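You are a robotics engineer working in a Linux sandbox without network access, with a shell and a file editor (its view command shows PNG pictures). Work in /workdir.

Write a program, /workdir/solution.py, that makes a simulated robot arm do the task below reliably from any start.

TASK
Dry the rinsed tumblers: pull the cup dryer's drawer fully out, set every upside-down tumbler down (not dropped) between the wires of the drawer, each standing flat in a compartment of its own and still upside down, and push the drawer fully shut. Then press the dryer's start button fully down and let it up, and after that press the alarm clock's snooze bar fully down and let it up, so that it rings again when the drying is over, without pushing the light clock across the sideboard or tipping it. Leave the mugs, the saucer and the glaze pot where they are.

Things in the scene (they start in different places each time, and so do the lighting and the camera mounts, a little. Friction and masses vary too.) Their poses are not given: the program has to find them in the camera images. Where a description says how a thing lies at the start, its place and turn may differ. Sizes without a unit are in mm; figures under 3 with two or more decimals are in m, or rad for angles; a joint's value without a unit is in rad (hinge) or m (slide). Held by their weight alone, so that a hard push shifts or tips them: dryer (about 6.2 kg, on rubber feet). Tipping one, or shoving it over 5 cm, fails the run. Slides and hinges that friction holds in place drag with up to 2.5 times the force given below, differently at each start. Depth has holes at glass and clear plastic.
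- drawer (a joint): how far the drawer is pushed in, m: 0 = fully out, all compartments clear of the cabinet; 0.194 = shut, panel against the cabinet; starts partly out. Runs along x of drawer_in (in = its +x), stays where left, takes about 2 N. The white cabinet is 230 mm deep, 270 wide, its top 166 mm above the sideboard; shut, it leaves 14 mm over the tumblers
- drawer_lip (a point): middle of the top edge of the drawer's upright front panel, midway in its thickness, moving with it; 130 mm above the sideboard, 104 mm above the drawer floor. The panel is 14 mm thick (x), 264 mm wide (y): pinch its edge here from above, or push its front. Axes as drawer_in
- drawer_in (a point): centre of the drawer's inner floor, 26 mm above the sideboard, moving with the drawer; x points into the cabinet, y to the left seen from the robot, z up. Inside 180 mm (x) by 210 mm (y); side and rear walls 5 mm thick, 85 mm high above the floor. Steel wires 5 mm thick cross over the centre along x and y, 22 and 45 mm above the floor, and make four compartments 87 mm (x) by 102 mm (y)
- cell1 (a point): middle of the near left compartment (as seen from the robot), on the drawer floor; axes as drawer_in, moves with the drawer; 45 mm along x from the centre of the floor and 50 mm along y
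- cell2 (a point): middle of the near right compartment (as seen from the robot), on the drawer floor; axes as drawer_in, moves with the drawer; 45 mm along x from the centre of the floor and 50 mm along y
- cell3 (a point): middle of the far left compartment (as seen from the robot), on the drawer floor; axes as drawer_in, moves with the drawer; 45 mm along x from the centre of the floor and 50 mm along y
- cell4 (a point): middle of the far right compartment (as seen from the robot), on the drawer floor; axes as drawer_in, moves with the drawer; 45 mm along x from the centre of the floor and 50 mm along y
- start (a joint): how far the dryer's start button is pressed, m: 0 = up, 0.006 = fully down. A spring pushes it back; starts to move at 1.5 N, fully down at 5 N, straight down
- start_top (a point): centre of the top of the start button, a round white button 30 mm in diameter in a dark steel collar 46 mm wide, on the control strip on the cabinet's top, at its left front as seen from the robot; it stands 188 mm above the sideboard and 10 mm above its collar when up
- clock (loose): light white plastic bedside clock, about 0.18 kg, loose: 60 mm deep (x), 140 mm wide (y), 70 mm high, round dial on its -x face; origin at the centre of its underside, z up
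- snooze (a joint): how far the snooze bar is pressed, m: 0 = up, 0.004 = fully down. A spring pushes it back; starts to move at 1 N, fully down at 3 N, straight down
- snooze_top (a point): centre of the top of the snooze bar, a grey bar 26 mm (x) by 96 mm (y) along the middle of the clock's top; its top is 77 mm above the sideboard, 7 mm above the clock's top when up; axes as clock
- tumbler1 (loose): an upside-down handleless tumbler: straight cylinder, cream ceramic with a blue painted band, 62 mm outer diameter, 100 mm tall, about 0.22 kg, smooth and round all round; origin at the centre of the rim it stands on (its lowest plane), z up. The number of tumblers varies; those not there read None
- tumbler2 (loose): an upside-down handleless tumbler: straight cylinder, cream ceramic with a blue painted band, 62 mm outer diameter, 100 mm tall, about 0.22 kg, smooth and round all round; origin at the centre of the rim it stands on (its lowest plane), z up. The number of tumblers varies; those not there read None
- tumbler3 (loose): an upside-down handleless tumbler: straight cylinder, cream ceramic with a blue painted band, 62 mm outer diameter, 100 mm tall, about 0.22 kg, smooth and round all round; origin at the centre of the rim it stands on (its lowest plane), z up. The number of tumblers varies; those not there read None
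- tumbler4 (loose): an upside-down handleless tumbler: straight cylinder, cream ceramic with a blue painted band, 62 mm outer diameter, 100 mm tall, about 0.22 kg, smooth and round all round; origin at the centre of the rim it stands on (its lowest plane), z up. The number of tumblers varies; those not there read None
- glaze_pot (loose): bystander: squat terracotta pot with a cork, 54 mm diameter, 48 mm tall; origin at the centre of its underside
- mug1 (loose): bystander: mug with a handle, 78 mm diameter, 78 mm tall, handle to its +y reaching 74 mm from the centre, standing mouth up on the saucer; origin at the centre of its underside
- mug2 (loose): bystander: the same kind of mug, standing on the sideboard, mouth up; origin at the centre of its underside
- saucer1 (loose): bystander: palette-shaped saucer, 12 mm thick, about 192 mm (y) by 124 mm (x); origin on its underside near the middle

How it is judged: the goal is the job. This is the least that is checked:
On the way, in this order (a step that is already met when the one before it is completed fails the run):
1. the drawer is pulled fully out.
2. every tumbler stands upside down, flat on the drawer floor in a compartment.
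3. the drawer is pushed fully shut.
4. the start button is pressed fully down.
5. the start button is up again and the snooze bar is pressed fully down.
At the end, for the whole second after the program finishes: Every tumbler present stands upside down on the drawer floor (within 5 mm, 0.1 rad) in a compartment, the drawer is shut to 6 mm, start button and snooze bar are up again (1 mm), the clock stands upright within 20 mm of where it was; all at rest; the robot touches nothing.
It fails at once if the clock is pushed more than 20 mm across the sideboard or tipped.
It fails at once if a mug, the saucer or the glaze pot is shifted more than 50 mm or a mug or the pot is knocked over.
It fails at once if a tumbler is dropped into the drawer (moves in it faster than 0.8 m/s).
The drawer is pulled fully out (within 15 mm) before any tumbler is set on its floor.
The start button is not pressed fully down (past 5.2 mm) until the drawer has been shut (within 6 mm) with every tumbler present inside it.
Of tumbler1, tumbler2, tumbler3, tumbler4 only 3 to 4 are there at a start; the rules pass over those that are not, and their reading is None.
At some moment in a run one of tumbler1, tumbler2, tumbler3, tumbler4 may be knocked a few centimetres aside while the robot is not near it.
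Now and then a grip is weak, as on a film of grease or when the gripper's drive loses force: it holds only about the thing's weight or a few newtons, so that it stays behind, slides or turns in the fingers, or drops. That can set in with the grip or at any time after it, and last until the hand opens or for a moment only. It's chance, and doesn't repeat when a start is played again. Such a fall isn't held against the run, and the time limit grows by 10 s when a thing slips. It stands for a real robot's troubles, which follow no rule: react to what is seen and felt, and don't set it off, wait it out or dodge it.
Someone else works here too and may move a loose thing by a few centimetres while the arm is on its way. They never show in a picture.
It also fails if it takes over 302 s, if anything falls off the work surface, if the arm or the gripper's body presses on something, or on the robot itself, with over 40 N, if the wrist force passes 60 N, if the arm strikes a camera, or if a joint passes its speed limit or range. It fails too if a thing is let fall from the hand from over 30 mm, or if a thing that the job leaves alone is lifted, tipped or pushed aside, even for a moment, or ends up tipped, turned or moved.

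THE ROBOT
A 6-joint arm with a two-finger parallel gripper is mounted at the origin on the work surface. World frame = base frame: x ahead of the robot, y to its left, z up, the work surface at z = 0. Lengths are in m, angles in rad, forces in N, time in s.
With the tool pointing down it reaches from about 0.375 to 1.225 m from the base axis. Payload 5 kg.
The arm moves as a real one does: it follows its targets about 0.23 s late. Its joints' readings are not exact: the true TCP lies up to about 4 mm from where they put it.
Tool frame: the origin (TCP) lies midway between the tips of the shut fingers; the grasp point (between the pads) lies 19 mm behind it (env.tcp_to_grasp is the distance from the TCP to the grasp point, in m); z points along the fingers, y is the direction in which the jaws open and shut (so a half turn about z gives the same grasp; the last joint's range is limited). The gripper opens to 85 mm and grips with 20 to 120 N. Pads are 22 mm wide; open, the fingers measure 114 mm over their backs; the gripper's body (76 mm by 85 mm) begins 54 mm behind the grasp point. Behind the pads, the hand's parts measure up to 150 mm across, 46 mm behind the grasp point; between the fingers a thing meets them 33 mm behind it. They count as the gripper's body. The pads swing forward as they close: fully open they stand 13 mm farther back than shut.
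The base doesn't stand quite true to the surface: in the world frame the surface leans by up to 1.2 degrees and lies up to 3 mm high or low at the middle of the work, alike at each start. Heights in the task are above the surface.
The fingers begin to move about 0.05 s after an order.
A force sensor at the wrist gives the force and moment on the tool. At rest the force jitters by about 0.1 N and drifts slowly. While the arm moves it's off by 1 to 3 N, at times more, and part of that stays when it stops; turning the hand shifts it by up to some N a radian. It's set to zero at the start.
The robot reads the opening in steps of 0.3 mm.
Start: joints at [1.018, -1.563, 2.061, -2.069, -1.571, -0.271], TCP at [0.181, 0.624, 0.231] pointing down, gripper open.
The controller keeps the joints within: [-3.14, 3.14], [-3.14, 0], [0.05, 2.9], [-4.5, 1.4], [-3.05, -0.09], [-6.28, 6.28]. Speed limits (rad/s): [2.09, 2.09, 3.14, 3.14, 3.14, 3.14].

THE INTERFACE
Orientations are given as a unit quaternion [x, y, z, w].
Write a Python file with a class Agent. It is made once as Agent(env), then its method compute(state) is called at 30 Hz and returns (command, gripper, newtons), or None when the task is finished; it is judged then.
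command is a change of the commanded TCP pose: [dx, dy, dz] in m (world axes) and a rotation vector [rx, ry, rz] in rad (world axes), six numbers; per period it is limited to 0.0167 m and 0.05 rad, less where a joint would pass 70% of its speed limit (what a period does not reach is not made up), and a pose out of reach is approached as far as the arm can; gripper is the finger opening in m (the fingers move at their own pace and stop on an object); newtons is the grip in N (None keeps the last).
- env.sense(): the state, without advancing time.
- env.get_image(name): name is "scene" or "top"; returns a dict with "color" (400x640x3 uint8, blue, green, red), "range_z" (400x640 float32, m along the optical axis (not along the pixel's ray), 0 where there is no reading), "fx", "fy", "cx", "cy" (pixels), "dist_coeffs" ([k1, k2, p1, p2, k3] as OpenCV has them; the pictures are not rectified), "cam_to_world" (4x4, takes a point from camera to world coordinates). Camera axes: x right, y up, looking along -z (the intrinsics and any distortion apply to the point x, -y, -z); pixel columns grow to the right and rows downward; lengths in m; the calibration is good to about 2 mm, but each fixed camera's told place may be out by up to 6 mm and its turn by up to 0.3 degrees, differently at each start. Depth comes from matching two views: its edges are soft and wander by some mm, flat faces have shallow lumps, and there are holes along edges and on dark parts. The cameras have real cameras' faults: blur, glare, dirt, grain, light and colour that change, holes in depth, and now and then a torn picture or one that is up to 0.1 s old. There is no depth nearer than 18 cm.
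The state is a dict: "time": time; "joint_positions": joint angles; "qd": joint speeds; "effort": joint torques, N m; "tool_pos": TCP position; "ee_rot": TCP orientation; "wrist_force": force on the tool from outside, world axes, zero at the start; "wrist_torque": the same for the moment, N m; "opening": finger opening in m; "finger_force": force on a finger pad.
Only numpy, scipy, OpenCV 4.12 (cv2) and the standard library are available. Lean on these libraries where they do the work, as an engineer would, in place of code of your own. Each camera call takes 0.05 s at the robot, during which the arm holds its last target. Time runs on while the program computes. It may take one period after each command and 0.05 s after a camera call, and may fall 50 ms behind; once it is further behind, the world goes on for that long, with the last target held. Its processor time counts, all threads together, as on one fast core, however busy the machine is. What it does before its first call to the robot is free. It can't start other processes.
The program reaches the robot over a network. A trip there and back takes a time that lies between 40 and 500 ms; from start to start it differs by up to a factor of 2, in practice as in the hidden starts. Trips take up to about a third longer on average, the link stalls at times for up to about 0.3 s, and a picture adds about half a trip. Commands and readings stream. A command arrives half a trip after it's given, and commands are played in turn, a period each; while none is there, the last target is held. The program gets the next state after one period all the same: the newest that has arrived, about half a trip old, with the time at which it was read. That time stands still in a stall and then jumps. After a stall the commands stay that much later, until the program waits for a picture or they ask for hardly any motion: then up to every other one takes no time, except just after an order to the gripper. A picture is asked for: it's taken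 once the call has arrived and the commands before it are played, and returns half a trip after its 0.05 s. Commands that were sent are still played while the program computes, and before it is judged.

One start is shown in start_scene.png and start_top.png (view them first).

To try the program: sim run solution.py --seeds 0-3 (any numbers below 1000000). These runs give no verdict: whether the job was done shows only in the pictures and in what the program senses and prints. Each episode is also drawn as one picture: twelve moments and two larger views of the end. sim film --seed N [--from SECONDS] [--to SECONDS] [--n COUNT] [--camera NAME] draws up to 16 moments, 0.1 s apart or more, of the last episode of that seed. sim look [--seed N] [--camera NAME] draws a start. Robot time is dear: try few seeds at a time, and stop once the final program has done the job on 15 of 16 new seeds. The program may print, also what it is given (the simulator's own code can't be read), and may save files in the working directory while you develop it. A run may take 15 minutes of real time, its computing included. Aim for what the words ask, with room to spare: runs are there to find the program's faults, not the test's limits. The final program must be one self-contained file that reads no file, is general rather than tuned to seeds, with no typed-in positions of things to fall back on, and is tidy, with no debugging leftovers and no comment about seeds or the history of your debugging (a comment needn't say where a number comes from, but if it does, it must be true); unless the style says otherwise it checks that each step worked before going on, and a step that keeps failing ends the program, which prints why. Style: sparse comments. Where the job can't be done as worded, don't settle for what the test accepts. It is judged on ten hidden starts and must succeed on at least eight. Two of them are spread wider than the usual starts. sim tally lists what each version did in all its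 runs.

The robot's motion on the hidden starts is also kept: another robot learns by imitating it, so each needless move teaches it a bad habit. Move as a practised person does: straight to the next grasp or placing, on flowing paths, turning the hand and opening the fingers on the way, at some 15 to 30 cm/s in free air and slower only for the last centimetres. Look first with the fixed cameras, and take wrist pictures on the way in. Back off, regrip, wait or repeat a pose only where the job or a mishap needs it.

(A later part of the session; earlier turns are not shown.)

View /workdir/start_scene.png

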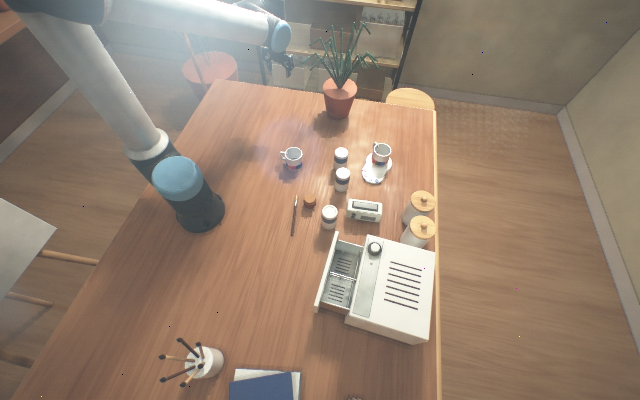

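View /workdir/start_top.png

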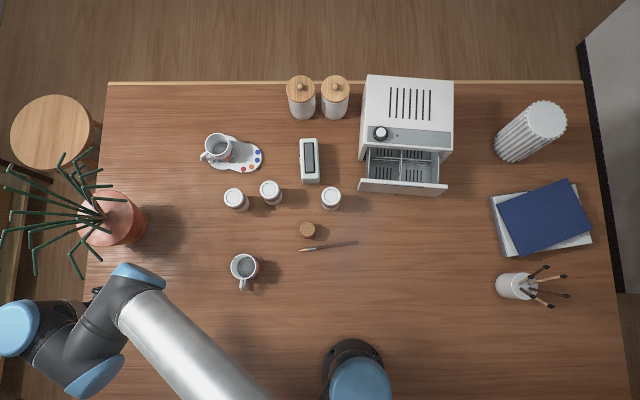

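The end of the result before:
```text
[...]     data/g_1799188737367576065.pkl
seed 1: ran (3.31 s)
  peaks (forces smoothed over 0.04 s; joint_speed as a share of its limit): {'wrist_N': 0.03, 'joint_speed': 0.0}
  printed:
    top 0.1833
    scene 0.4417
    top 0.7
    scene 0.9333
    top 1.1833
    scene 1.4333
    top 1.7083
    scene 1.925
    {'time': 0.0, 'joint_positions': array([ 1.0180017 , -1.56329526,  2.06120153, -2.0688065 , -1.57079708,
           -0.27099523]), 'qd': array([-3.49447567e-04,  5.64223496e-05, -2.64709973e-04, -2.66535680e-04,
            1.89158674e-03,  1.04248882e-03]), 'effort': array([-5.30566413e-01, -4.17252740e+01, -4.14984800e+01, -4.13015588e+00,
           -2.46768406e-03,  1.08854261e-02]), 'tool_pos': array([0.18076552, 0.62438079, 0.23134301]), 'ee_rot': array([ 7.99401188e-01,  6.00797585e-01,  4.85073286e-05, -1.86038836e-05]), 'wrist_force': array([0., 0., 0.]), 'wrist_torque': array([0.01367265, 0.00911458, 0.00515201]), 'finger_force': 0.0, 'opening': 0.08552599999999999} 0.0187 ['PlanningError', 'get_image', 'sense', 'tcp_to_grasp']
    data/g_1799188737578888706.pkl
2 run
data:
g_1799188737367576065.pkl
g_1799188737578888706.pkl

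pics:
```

```bash
cd /workdir; sed -i 's/; print(c,e.sense.*//; /print(st/d' grab.py; sim run grab.py --seeds 2-15 | grep -c ran; i=0; for f in $(ls data/g_*); do mv $f data/s$i.pkl; i=$((i+1)); done
cat > v.py <<'E'
import pickle,numpy as np,cv2
np.set_printoptions(precision=4,suppress=True)
D=[pickle.load(open(f'data/s{i}.pkl','rb')) for i in range(16)]
for d in D[:3]:
  for c in('top','scene'):
    print({k:v for k,v in d[c][0].items() if k not in('color','range_z')})
for c in('top','scene'):
  for h in (0,1):
    im=[d[c][0]['color'] for d in D[h*8:h*8+8]]+[D[0][c][1]['color']]
    cv2.imwrite(f'pics/{c}{h}.png',np.vstack([np.hstack(im[i*3:i*3+3]) for i in range(3)]))
E
python3 v.py; ls pics
```

View /workdir/pics/top0.png

View /workdir/pics/top1.png

View /workdir/pics/scene0.png

```text
14
{'fx': 385.01666666666665, 'fy': 385.1333333333334, 'cx': 322.5444444444445, 'cy': 201.2722222222222, 'dist_coeffs': array([ 0.0059, -0.0444, -0.0001, -0.0001,  0.03  ]), 'cam_to_world': array([[-0.0261,  0.9809, -0.1928,  0.2749],
       [-0.9997, -0.0256,  0.0049,  0.081 ],
       [-0.0001,  0.1928,  0.9812,  1.2493],
       [ 0.    ,  0.    ,  0.    ,  1.    ]])}
{'fx': 276.8148148148148, 'fy': 276.8148148148148, 'cx': 319.5, 'cy': 199.5, 'dist_coeffs': array([ 0.001 , -0.0002,  0.    ,  0.    ,  0.    ]), 'cam_to_world': array([[ 0.9886, -0.1235,  0.0861,  0.5718],
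       [ 0.1501,  0.8542, -0.4978, -0.4318],
       [-0.012 ,  0.5051,  0.863 ,  1.0256],
       [ 0.    ,  0.    ,  0.    ,  1.    ]])}
{'fx': 385.01666666666665, 'fy': 385.1333333333334, 'cx': 322.5444444444445, 'cy': 201.2722222222222, 'dist_coeffs': array([ 0.0059, -0.0444, -0.0001, -0.0001,  0.03  ]), 'cam_to_world': array([[-0.0407,  0.9788, -0.2007,  0.2576],
       [-0.9991, -0.0413,  0.0011,  0.0916],
       [-0.0072,  0.2005,  0.9797,  1.2705],
       [ 0.    ,  0.    ,  0.    ,  1.    ]])}
{'fx': 276.8148148148148, 'fy': 276.8148148148148, 'cx': 319.5, 'cy': 199.5, 'dist_coeffs': array([ 0.001 , -0.0002,  0.    ,  0.    ,  0.    ]), 'cam_to_world': array([[ 0.9877, -0.1286,  0.0889,  0.5742],
       [ 0.1562,  0.8301, -0.5352, -0.4533],
       [-0.005 ,  0.5425,  0.84  ,  0.9872],
       [ 0.    ,  0.    ,  0.    ,  1.    ]])}
{'fx': 385.01666666666665, 'fy': 385.1333333333334, 'cx': 322.5444444444445, 'cy': 201.2722222222222, 'dist_coeffs': array([ 0.0059, -0.0444, -0.0001, -0.0001,  0.03  ]), 'cam_to_world': array([[ 0.023 ,  0.9858, -0.1663,  0.2821],
       [-0.9997,  0.0219, -0.0083,  0.0918],
       [-0.0046,  0.1664,  0.986 ,  1.2765],
       [ 0.    ,  0.    ,  0.    ,  1.    ]])}
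{'fx': 276.8148148148148, 'fy': 276.8148148148148, 'cx': 319.5, 'cy': 199.5, 'dist_coeffs': array([ 0.001 , -0.0002,  0.    ,  0.    ,  0.    ]), 'cam_to_world': array([[ 0.9865, -0.1352,  0.0929,  0.5902],
       [ 0.1636,  0.8517, -0.4979, -0.4411],
       [-0.0119,  0.5063,  0.8623,  1.0125],
       [ 0.    ,  0.    ,  0.    ,  1.    ]])}
scene0.png
scene1.png
top0.png
top1.png
```

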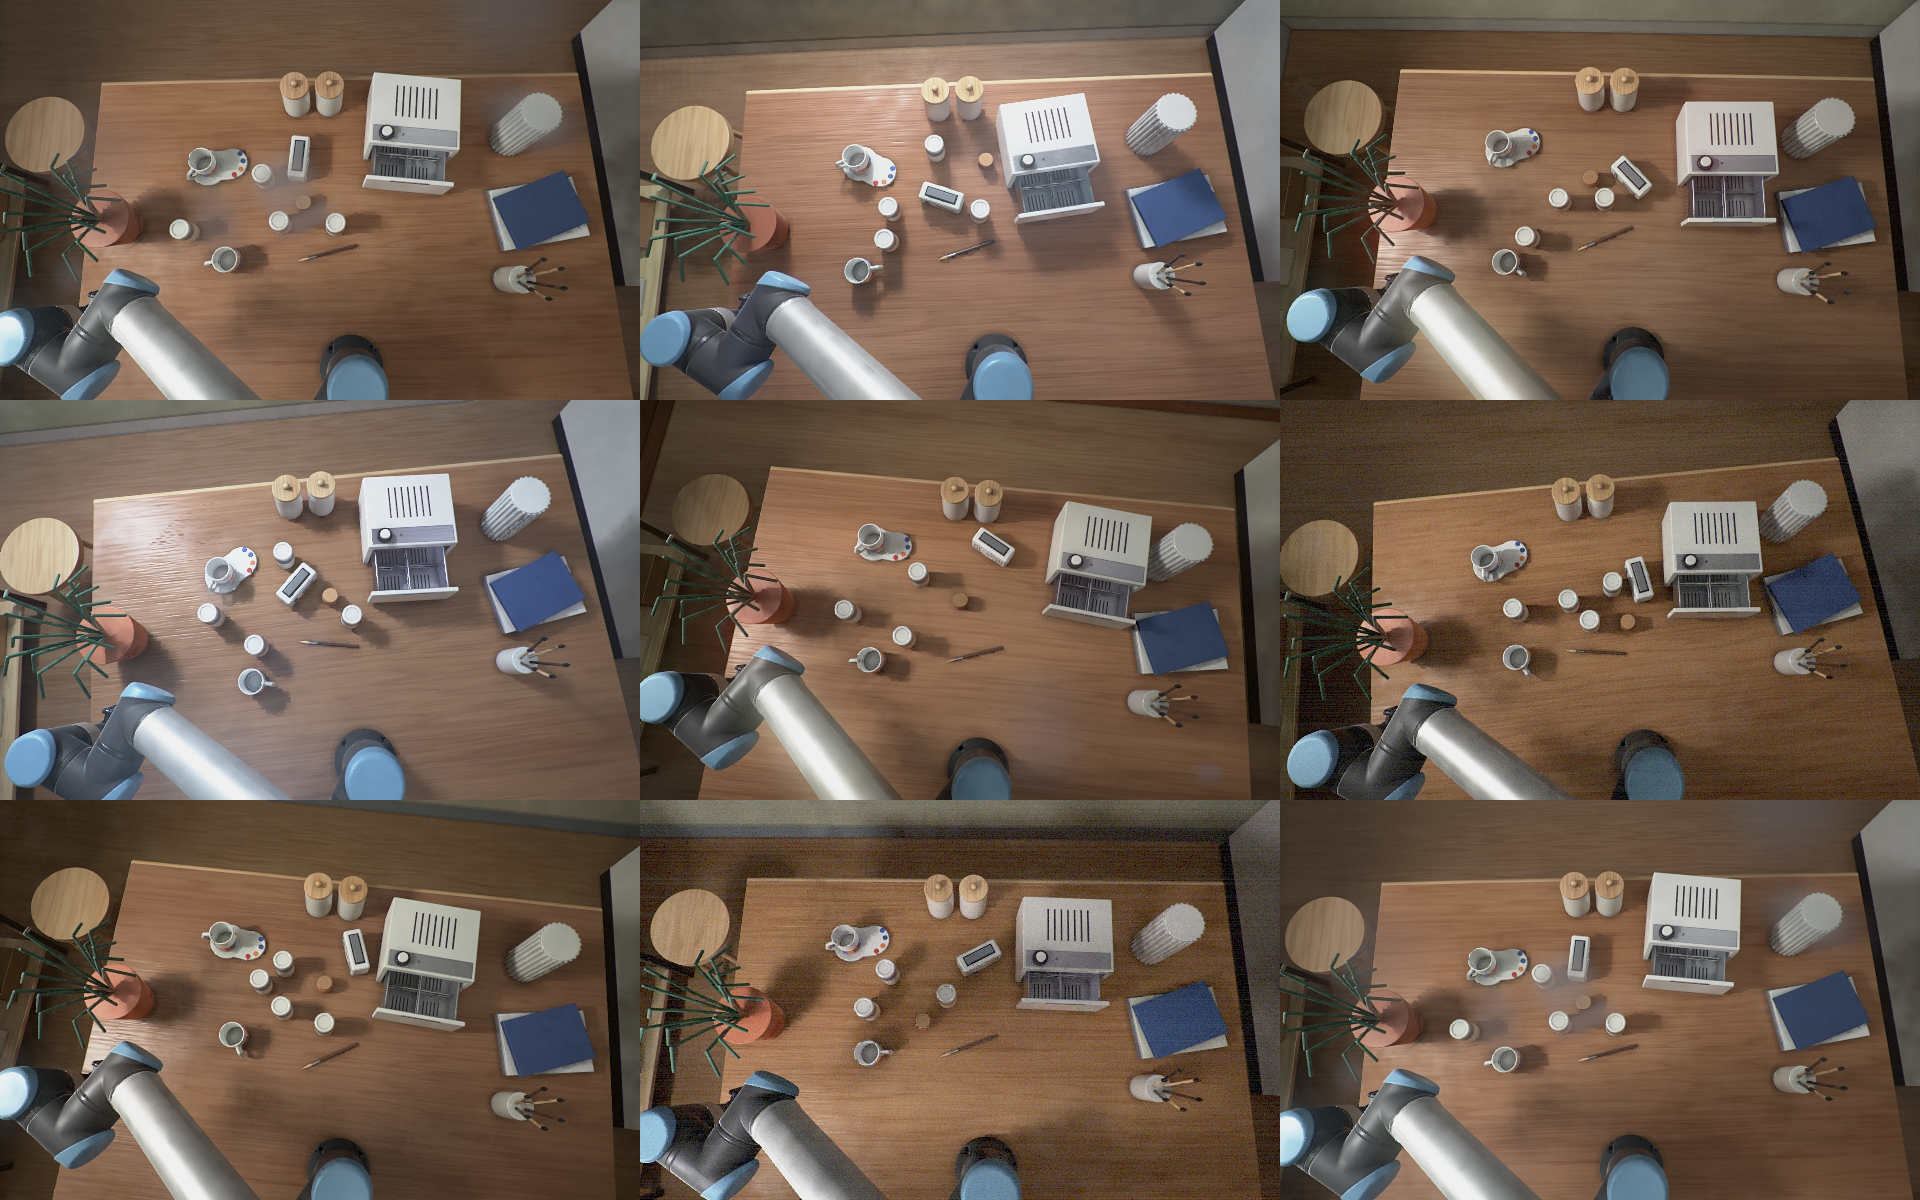

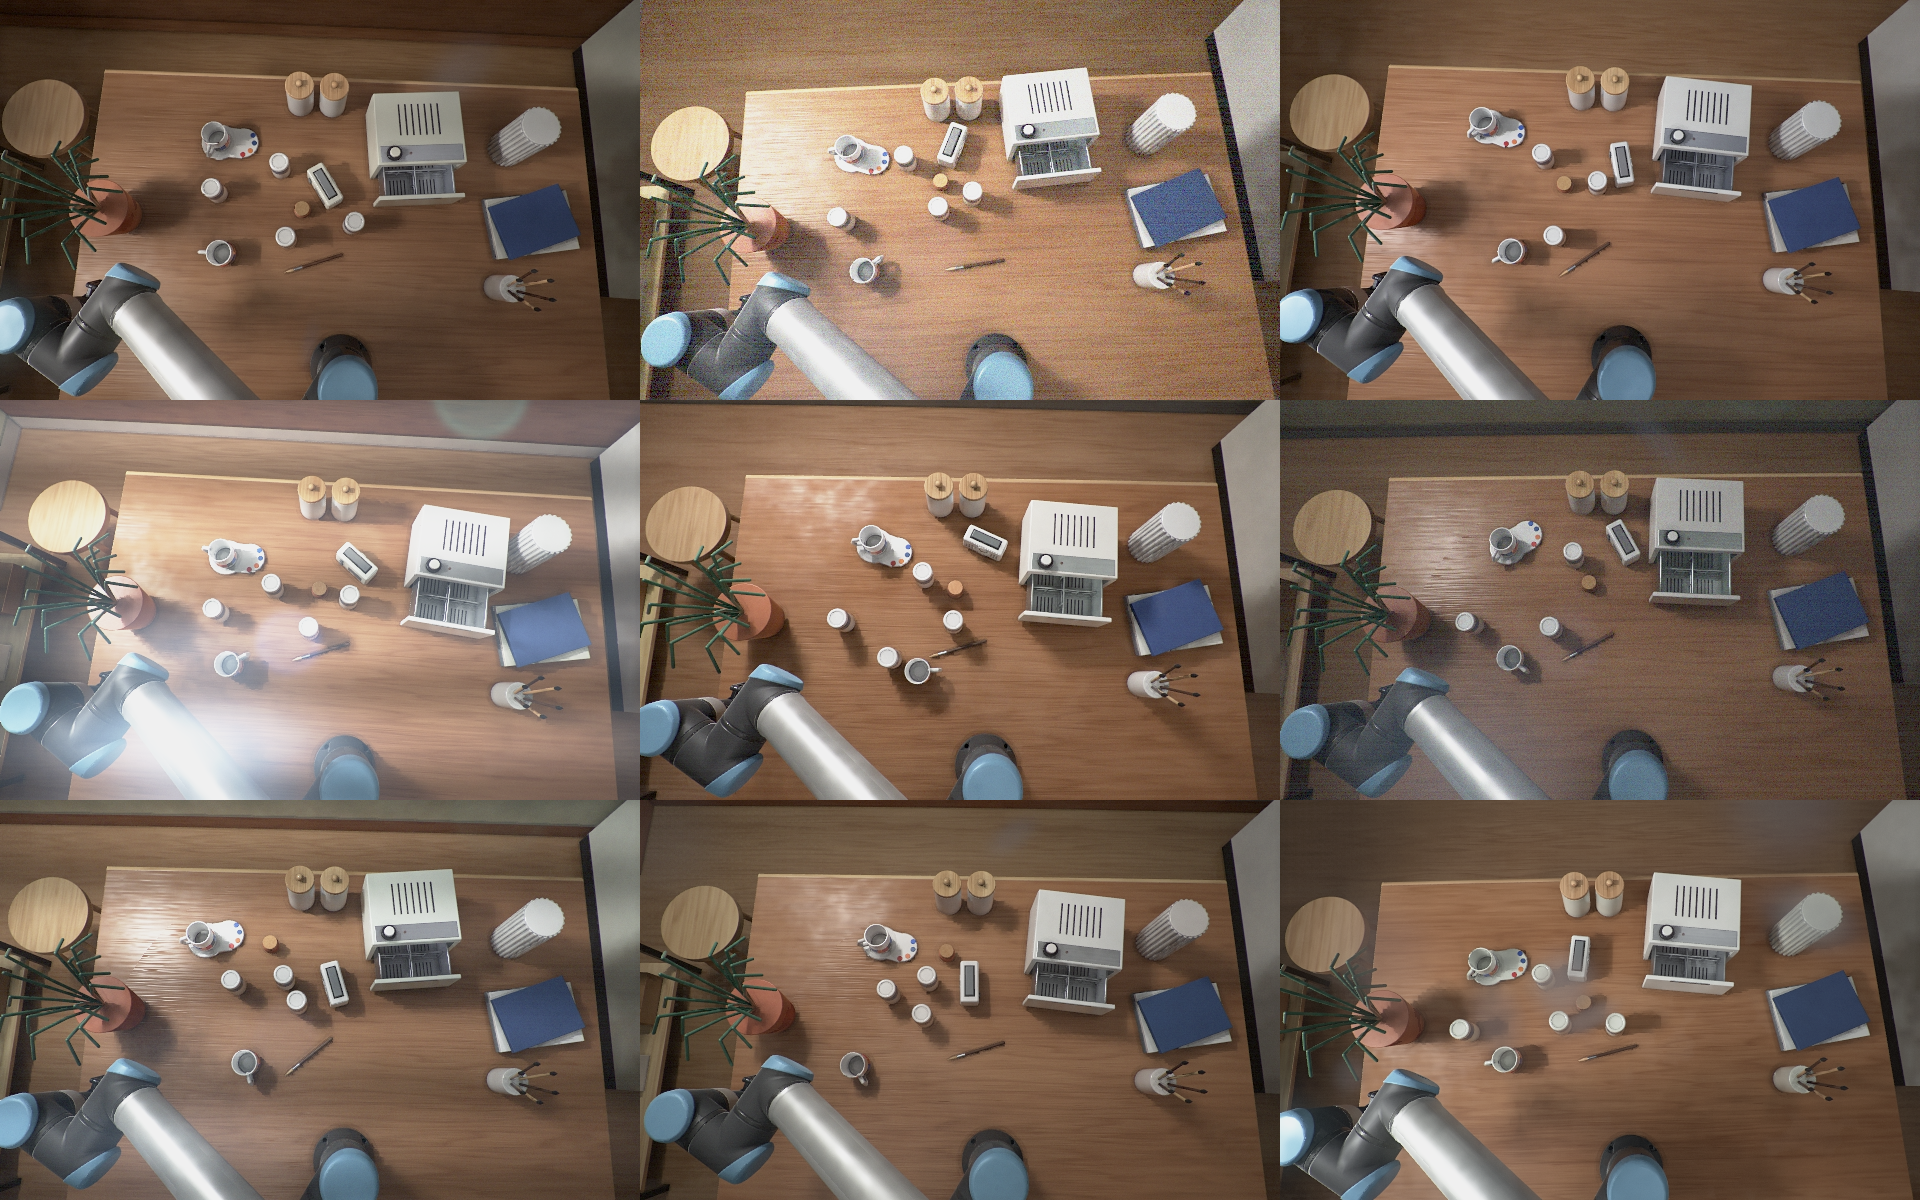

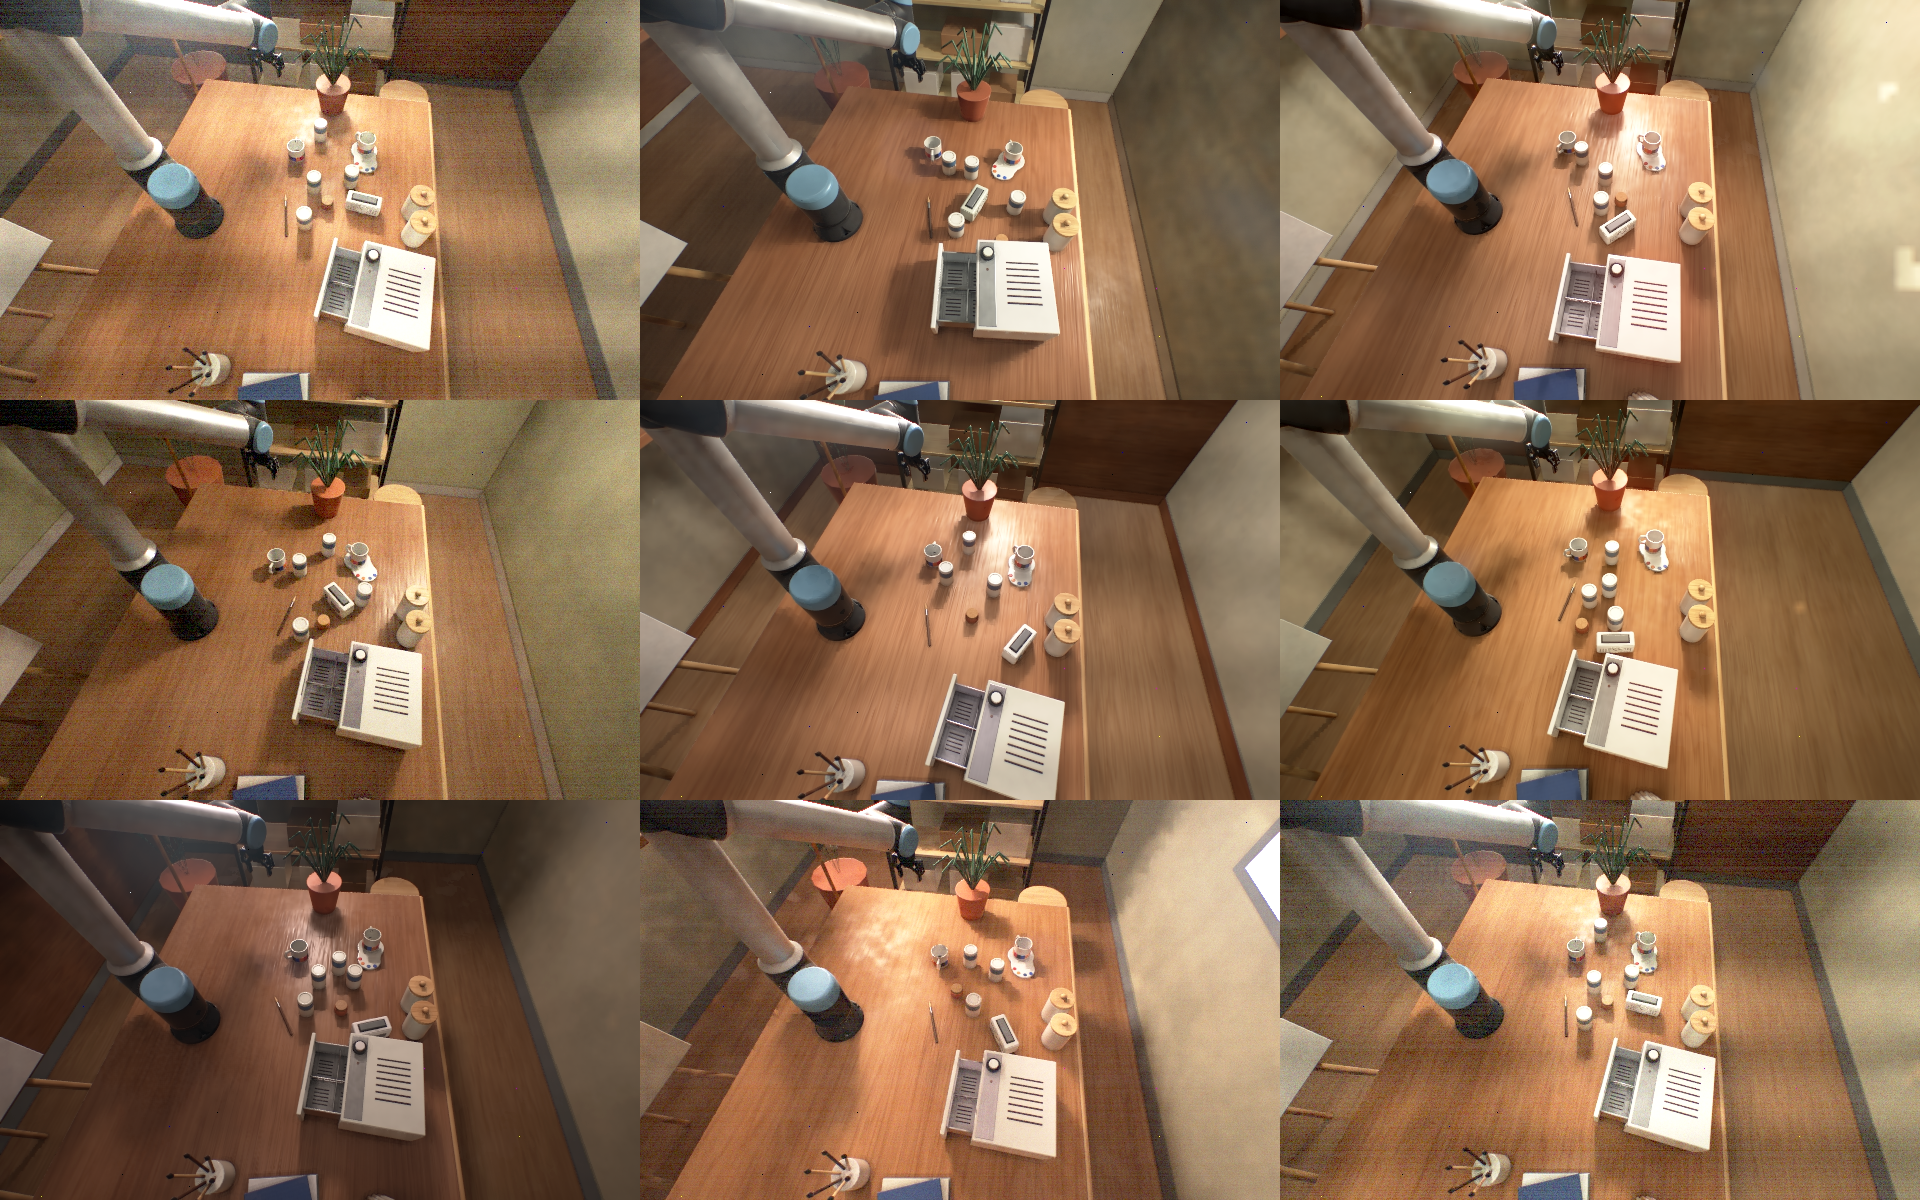

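```bash
cd /workdir; cat > u.py <<'E'
import pickle,numpy as np,cv2
np.set_printoptions(precision=4,suppress=True,linewidth=150)
def load(i): return pickle.load(open(f'data/s{i}.pkl','rb'))
def cloud(im,z=None):
    K=np.array([[im['fx'],0,im['cx']],[0,im['fy'],im['cy']],[0,0,1]])
    u,v=np.meshgrid(np.arange(640.),np.arange(400.))
    n=cv2.undistortPoints(np.stack([u,v],-1).reshape(-1,1,2),K,im['dist_coeffs']).reshape(400,640,2)
    if z is None:z=im['range_z']
    p=np.stack([n[...,0]*z,-n[...,1]*z,-z],-1)
    T=im['cam_to_world'];P=p@T[:3,:3].T+T[:3,3];P[z<=0]=np.nan
    return P
def plane(P):
    p=P.reshape(-1,3);p=p[(p[:,0]>.2)&(p[:,0]<.85)&(abs(p[:,1])<.55)&(abs(p[:,2])<.03)]
    for t in(.015,.008,.005,.005):
        A=np.c_[p[:,:2],np.ones(len(p))];c=np.linalg.lstsq(A,p[:,2],rcond=None)[0];r=p[:,2]-A@c;p=p[abs(r)<t]
    return c,r.std()
E
cat > v.py <<'E'
from u import *
for i in range(16):
    d=load(i)
    print(i,[ (np.r_[c[:2],c@[.55,0,1]],round(s,4)) for c,s in [plane(cloud(d[c][k])) for c in('top','scene') for k in (0,)]])
d=load(0)
print([plane(cloud(d['top'][k])) for k in range(4)])
rows=[]
for c,(x0,y0) in(('top',(160,60)),('scene',(220,110))):
    r=[]
    P=cloud(d[c][0]);pl,_=plane(P);h=P[...,2]-P[...,0]*pl[0]-P[...,1]*pl[1]-pl[2]
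    im=cv2.applyColorMap(np.clip(np.nan_to_num(h+.01)/.21*255,0,255).astype('u1'),cv2.COLORMAP_TURBO);im[np.isnan(h)]=0
    for a in(d[c][0]['color'],im): r.append(cv2.resize(a[y0:y0+240,x0:x0+320],None,fx=3,fy=3,interpolation=cv2.INTER_NEAREST))
    rows.append(np.hstack(r))
    a,b=d[c][0]['range_z'],d[c][1]['range_z'];m=(a>0)&(b>0)&(abs(h)<.01);print(np.std((a-b)[m]),np.median(abs(a-b)[m]),np.std(h[m]))
cv2.imwrite('pics/a.png',np.vstack(rows))
E
python3 v.py
```

View /workdir/pics/a.png

```text
0 [(array([-0.0093,  0.0002,  0.0037]), np.float64(0.0024)), (array([-0.0134,  0.0022,  0.0003]), np.float64(0.0024))]
1 [(array([-0.0115,  0.0036, -0.0025]), np.float64(0.0024)), (array([-0.0086,  0.0016, -0.0048]), np.float64(0.0024))]
2 [(array([-0.0108, -0.0048,  0.0015]), np.float64(0.0024)), (array([-0.0081, -0.0036, -0.0064]), np.float64(0.0024))]
3 [(array([-0.0102, -0.0014, -0.004 ]), np.float64(0.0024)), (array([-0.0124, -0.0032,  0.0015]), np.float64(0.0024))]
4 [(array([-0.0112, -0.002 , -0.0054]), np.float64(0.0024)), (array([-0.0115, -0.    ,  0.0059]), np.float64(0.0024))]
5 [(array([-0.007 , -0.0011, -0.0029]), np.float64(0.0024)), (array([-0.0087,  0.0036, -0.0021]), np.float64(0.0024))]
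6 [(array([-0.0053, -0.0028,  0.001 ]), np.float64(0.0024)), (array([-0.013 , -0.0004,  0.0005]), np.float64(0.0024))]
7 [(array([-0.0087, -0.0058,  0.0056]), np.float64(0.0024)), (array([-0.0082, -0.0009,  0.0005]), np.float64(0.0024))]
8 [(array([-0.0093, -0.0011,  0.0023]), np.float64(0.0024)), (array([-0.0076, -0.0054,  0.0001]), np.float64(0.0024))]
9 [(array([-0.0081, -0.002 ,  0.0019]), np.float64(0.0024)), (array([-0.0083,  0.0026,  0.0033]), np.float64(0.0024))]
10 [(array([-0.0108,  0.0019, -0.0067]), np.float64(0.0024)), (array([-0.0069,  0.0002,  0.0024]), np.float64(0.0024))]
11 [(array([-0.0133, -0.0025,  0.0009]), np.float64(0.0024)), (array([-0.0124, -0.002 , -0.0073]), np.float64(0.0024))]
12 [(array([-0.007 ,  0.0013, -0.0077]), np.float64(0.0024)), (array([-0.005 , -0.0039, -0.0034]), np.float64(0.0024))]
13 [(array([-0.0061, -0.0012,  0.0025]), np.float64(0.0024)), (array([-0.007 , -0.0016, -0.0015]), np.float64(0.0024))]
14 [(array([-0.0104, -0.0029,  0.0002]), np.float64(0.0024)), (array([-0.0091,  0.0032, -0.0027]), np.float64(0.0024))]
15 [(array([-0.0124,  0.0004, -0.0012]), np.float64(0.0024)), (array([-0.0076,  0.0029, -0.0006]), np.float64(0.0024))]
[(array([-0.0093,  0.0002,  0.0088]), np.float64(0.0024085008925266334)), (array([-0.0095,  0.0002,  0.0089]), np.float64(0.0024072420718924347)), (array([-0.0093,  0.0003,  0.0088]), np.float64(0.0024007419340783803)), (array([-0.0097, -0.0004,  0.009 ]), np.float64(0.00237879326725114))]
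0.0039397352 0.0025396347 0.0031680995496135315
0.0050744624 0.002903223 0.003318500335396581
```

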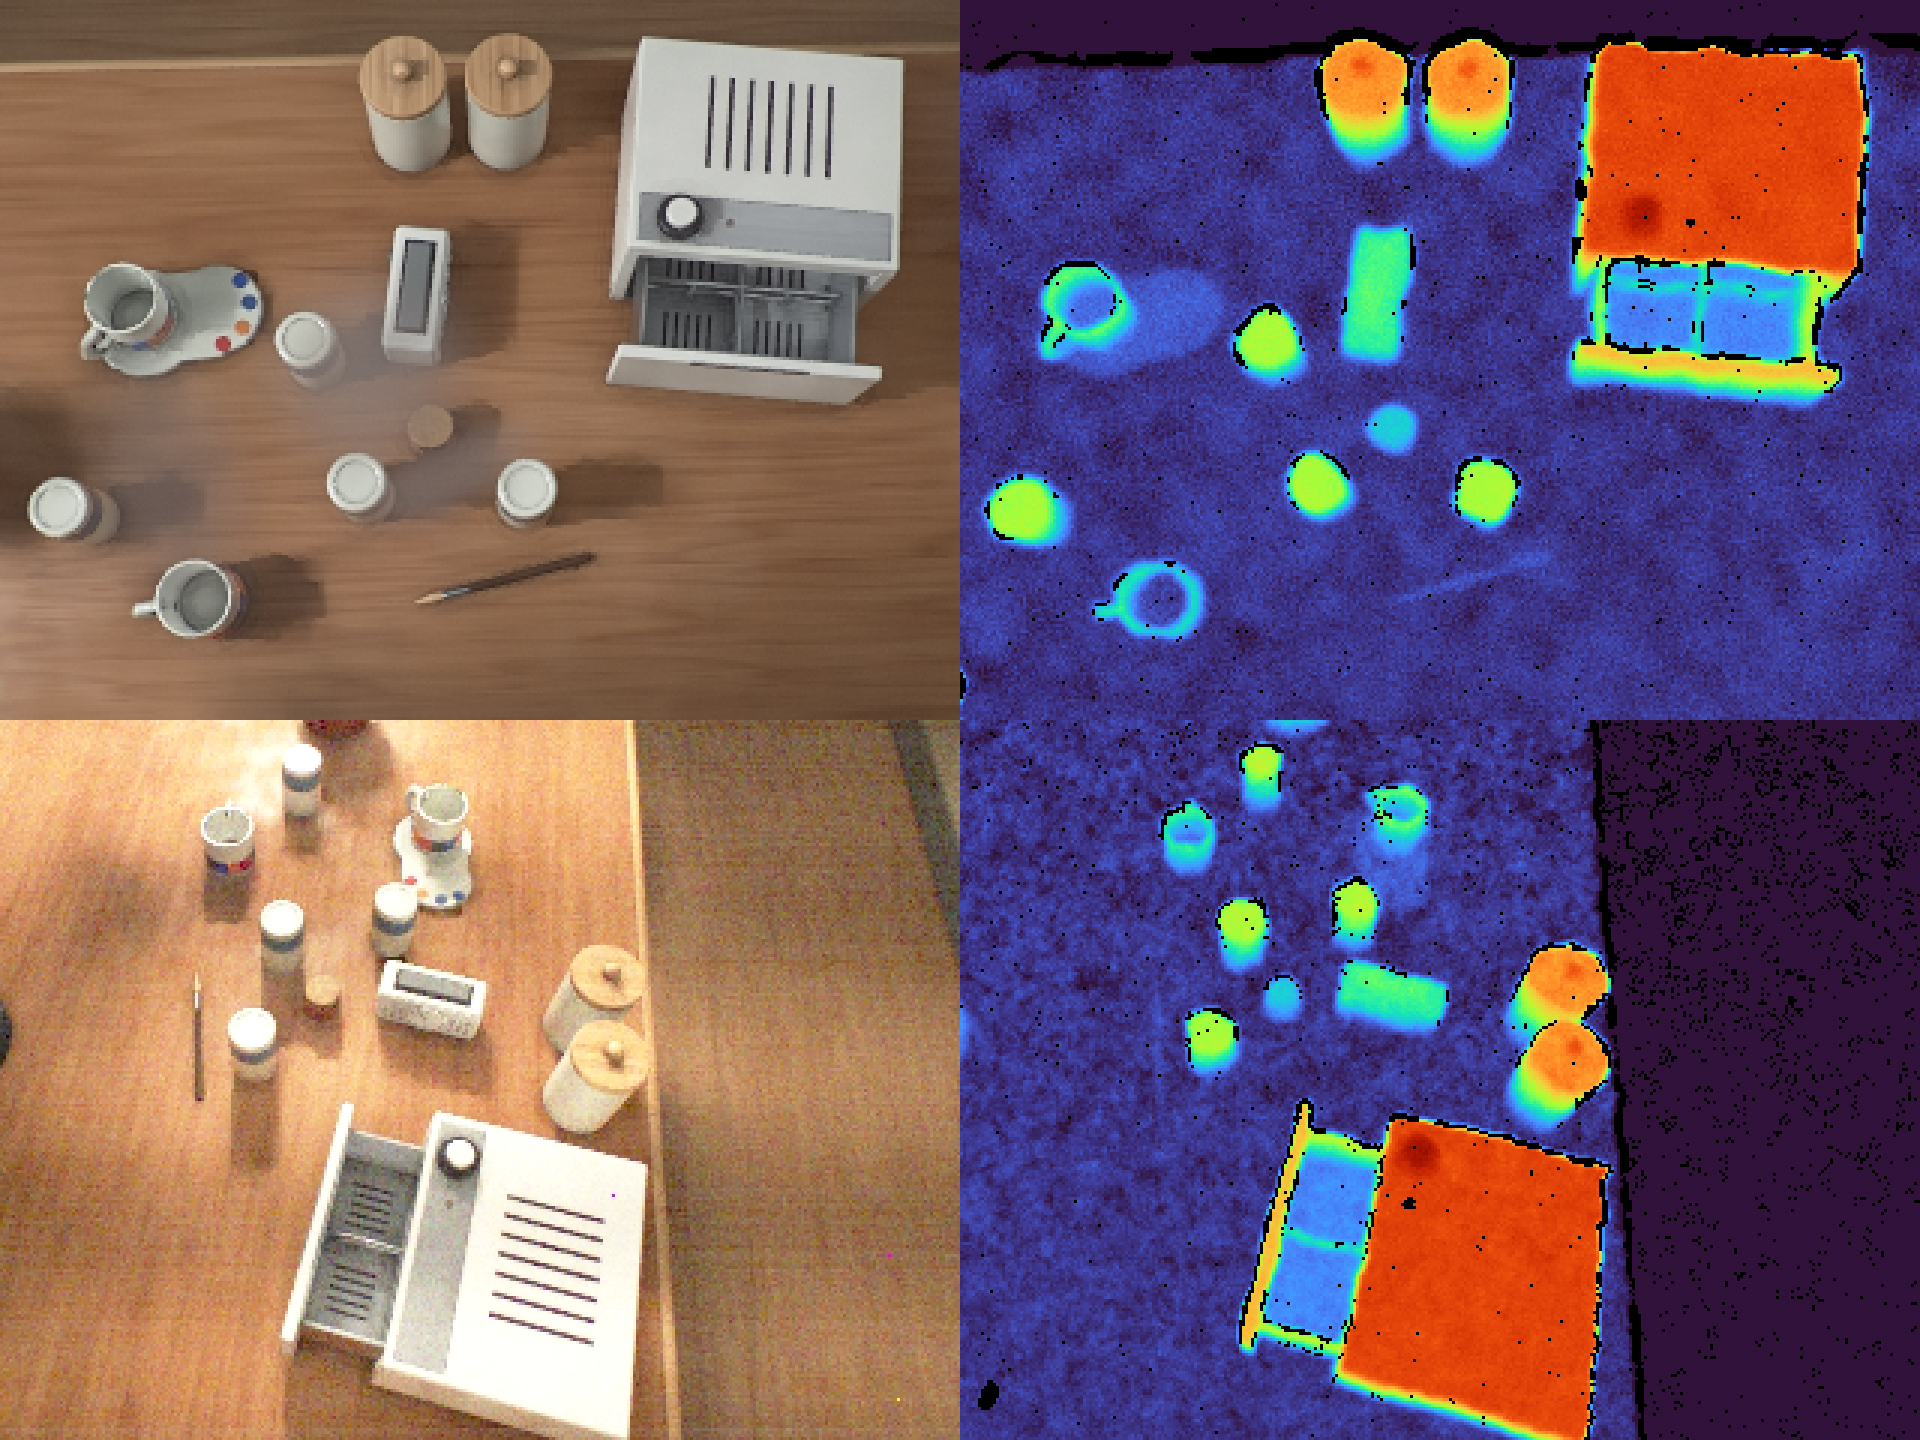

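```bash
cd /workdir; cat >> u.py <<'E'
def proj(im,P):
    T=im['cam_to_world'];p=(P.reshape(-1,3)-T[:3,3])@T[:3,:3]*[1,-1,-1]
    K=np.array([[im['fx'],0,im['cx']],[0,im['fy'],im['cy']],[0,0,1]])
    return cv2.projectPoints(p,np.zeros(3),np.zeros(3),K,im['dist_coeffs'])[0].reshape(P.shape[:-1]+(2,)).astype('f4')
E
cat > v.py <<'E'
from u import *
acc={}
for i in range(16):
  d=load(i)
  for c in('top','scene'):
    out=[]
    for k in range(4):
      im=d[c][k];P=cloud(im);pl,_=plane(P);h=P[...,2]-P[...,0]*pl[0]-P[...,1]*pl[1]-pl[2]
      m=(abs(h-.166)<.009).astype('u1');n,l,s,_=cv2.connectedComponentsWithStats(m);j=1+s[1:,4].argmax()
      (x,y),(a,b),t=cv2.minAreaRect((P[l==j][:,:2]*1000).astype('f4'))
      if t>45:t-=90;a,b=b,a
      out.append([x,y,a,b,t])
    o=np.mean(out,0);print(i,c,o.round(1),np.std(out,0).round(1))
    t=np.radians(o[4]);X,Y=np.meshgrid(np.arange(150,-300,-1)/1e3,np.arange(160,-160,-1)/1e3,indexing='ij')
    x=o[0]/1e3+X*np.cos(t)-Y*np.sin(t);y=o[1]/1e3+X*np.sin(t)+Y*np.cos(t)
    if i==12:
     for z in(.166,.188,.13):
      uv=proj(im,np.stack([x,y,z+pl[0]*x+pl[1]*y+pl[2]],-1))
      acc[c,z]=cv2.remap(np.mean([q['color'] for q in d[c]],0).astype('u1'),uv,None,cv2.INTER_CUBIC)
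cv2.imwrite('pics/a.png',cv2.resize(np.vstack([np.hstack([acc[c,z] for z in(.166,.188,.13)]) for c in('top','scene')]),None,fx=2,fy=2))
E
python3 v.py
```

View /workdir/pics/a.png

```text
0 top [ 758.9 -209.9  230.9  266.8   -7.2] [0.1 0.6 0.5 1.8 0.3]
0 scene [ 756.7 -215.   230.3  270.2   -7.3] [0.7 0.6 0.5 0.7 0.1]
1 top [ 687.  -181.1  229.4  269.2    6.2] [0.7 0.6 1.1 1.2 0.5]
1 scene [ 693.5 -190.1  230.4  271.1    6. ] [0.6 1.  0.7 1.6 0.5]
2 top [ 673.4 -278.2  227.7  270.9    0.7] [0.6 0.6 1.8 2.  0.3]
2 scene [ 674.6 -276.3  230.6  268.     1.3] [0.1 0.2 0.3 0.4 0.1]
3 top [ 733.1 -213.7  230.2  268.7   -3.2] [0.9 0.7 1.  1.5 0.2]
3 scene [ 735.8 -216.8  228.   267.    -2.7] [0.8 0.3 1.1 0.6 0.1]
4 top [ 710.1 -322.   230.4  273.2   -6. ] [0.4 1.  0.9 2.2 0.4]
4 scene [ 714.2 -321.4  228.6  267.4   -5.8] [0.5 0.7 0.3 0.8 0.3]
5 top [ 657.4 -285.7  233.5  269.8   -5.7] [0.9 0.6 1.6 1.  0.2]
5 scene [ 648.8 -281.9  229.1  266.6   -5.6] [0.6 0.2 0.7 0.5 0.1]
6 top [ 712.4 -209.4  232.3  269.5   -3.9] [0.4 0.6 1.3 0.9 0.8]
6 scene [ 710.5 -210.1  227.3  270.4   -3.8] [0.4 0.8 0.5 1.3 0.2]
7 top [ 701.7 -235.4  227.4  266.2   -1.5] [0.7 0.5 1.6 0.9 0.3]
7 scene [ 706.8 -235.5  228.8  269.5   -1.1] [0.4 0.3 0.3 1.  0.2]
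8 top [ 724.8 -216.9  230.   268.3    3.5] [0.6 0.4 1.9 0.9 0.3]
8 scene [ 730.7 -219.5  228.1  267.9    4. ] [0.4 0.1 0.6 1.1 0.4]
9 top [ 788.7 -200.5  228.1  267.3    3.4] [1.  0.3 1.1 1.4 0.3]
9 scene [ 781.6 -203.1  228.7  268.4    3.5] [0.5 0.5 0.8 1.2 0.1]
10 top [ 746.  -238.6  233.7  268.5   -4.9] [0.5 0.7 1.  0.9 0.3]
10 scene [ 748.6 -235.7  228.8  268.6   -4.9] [0.6 0.2 1.2 0.6 0.2]
11 top [ 682.8 -318.   229.1  271.4   -6. ] [0.7 1.3 1.4 1.6 0.3]
11 scene [ 684.9 -322.1  229.1  269.4   -6.3] [0.2 0.2 0.4 0.5 0.1]
12 top [ 682.8 -255.   230.9  274.8   -5.4] [0.3 0.5 1.  1.2 0.4]
12 scene [ 684.9 -259.9  228.5  265.9   -4.3] [0.5 0.3 1.1 0.5 0.1]
13 top [ 751.5 -209.5  229.1  271.    -3.2] [0.9 0.6 1.4 2.3 0.5]
13 scene [ 746.3 -213.6  230.7  269.3   -3.4] [0.3 0.2 0.8 0.7 0.1]
14 top [ 767.  -186.7  228.3  268.5    4.8] [0.8 0.5 1.2 0.9 0.6]
14 scene [ 768.1 -187.9  230.9  271.3    5.4] [0.5 0.5 1.1 1.6 0.5]
15 top [ 704.4 -249.8  231.5  268.4   -6. ] [0.3 0.5 2.4 0.8 0.2]
15 scene [ 704.7 -257.6  228.4  268.2   -6.5] [0.5 0.3 0.9 0.9 0.1]
```

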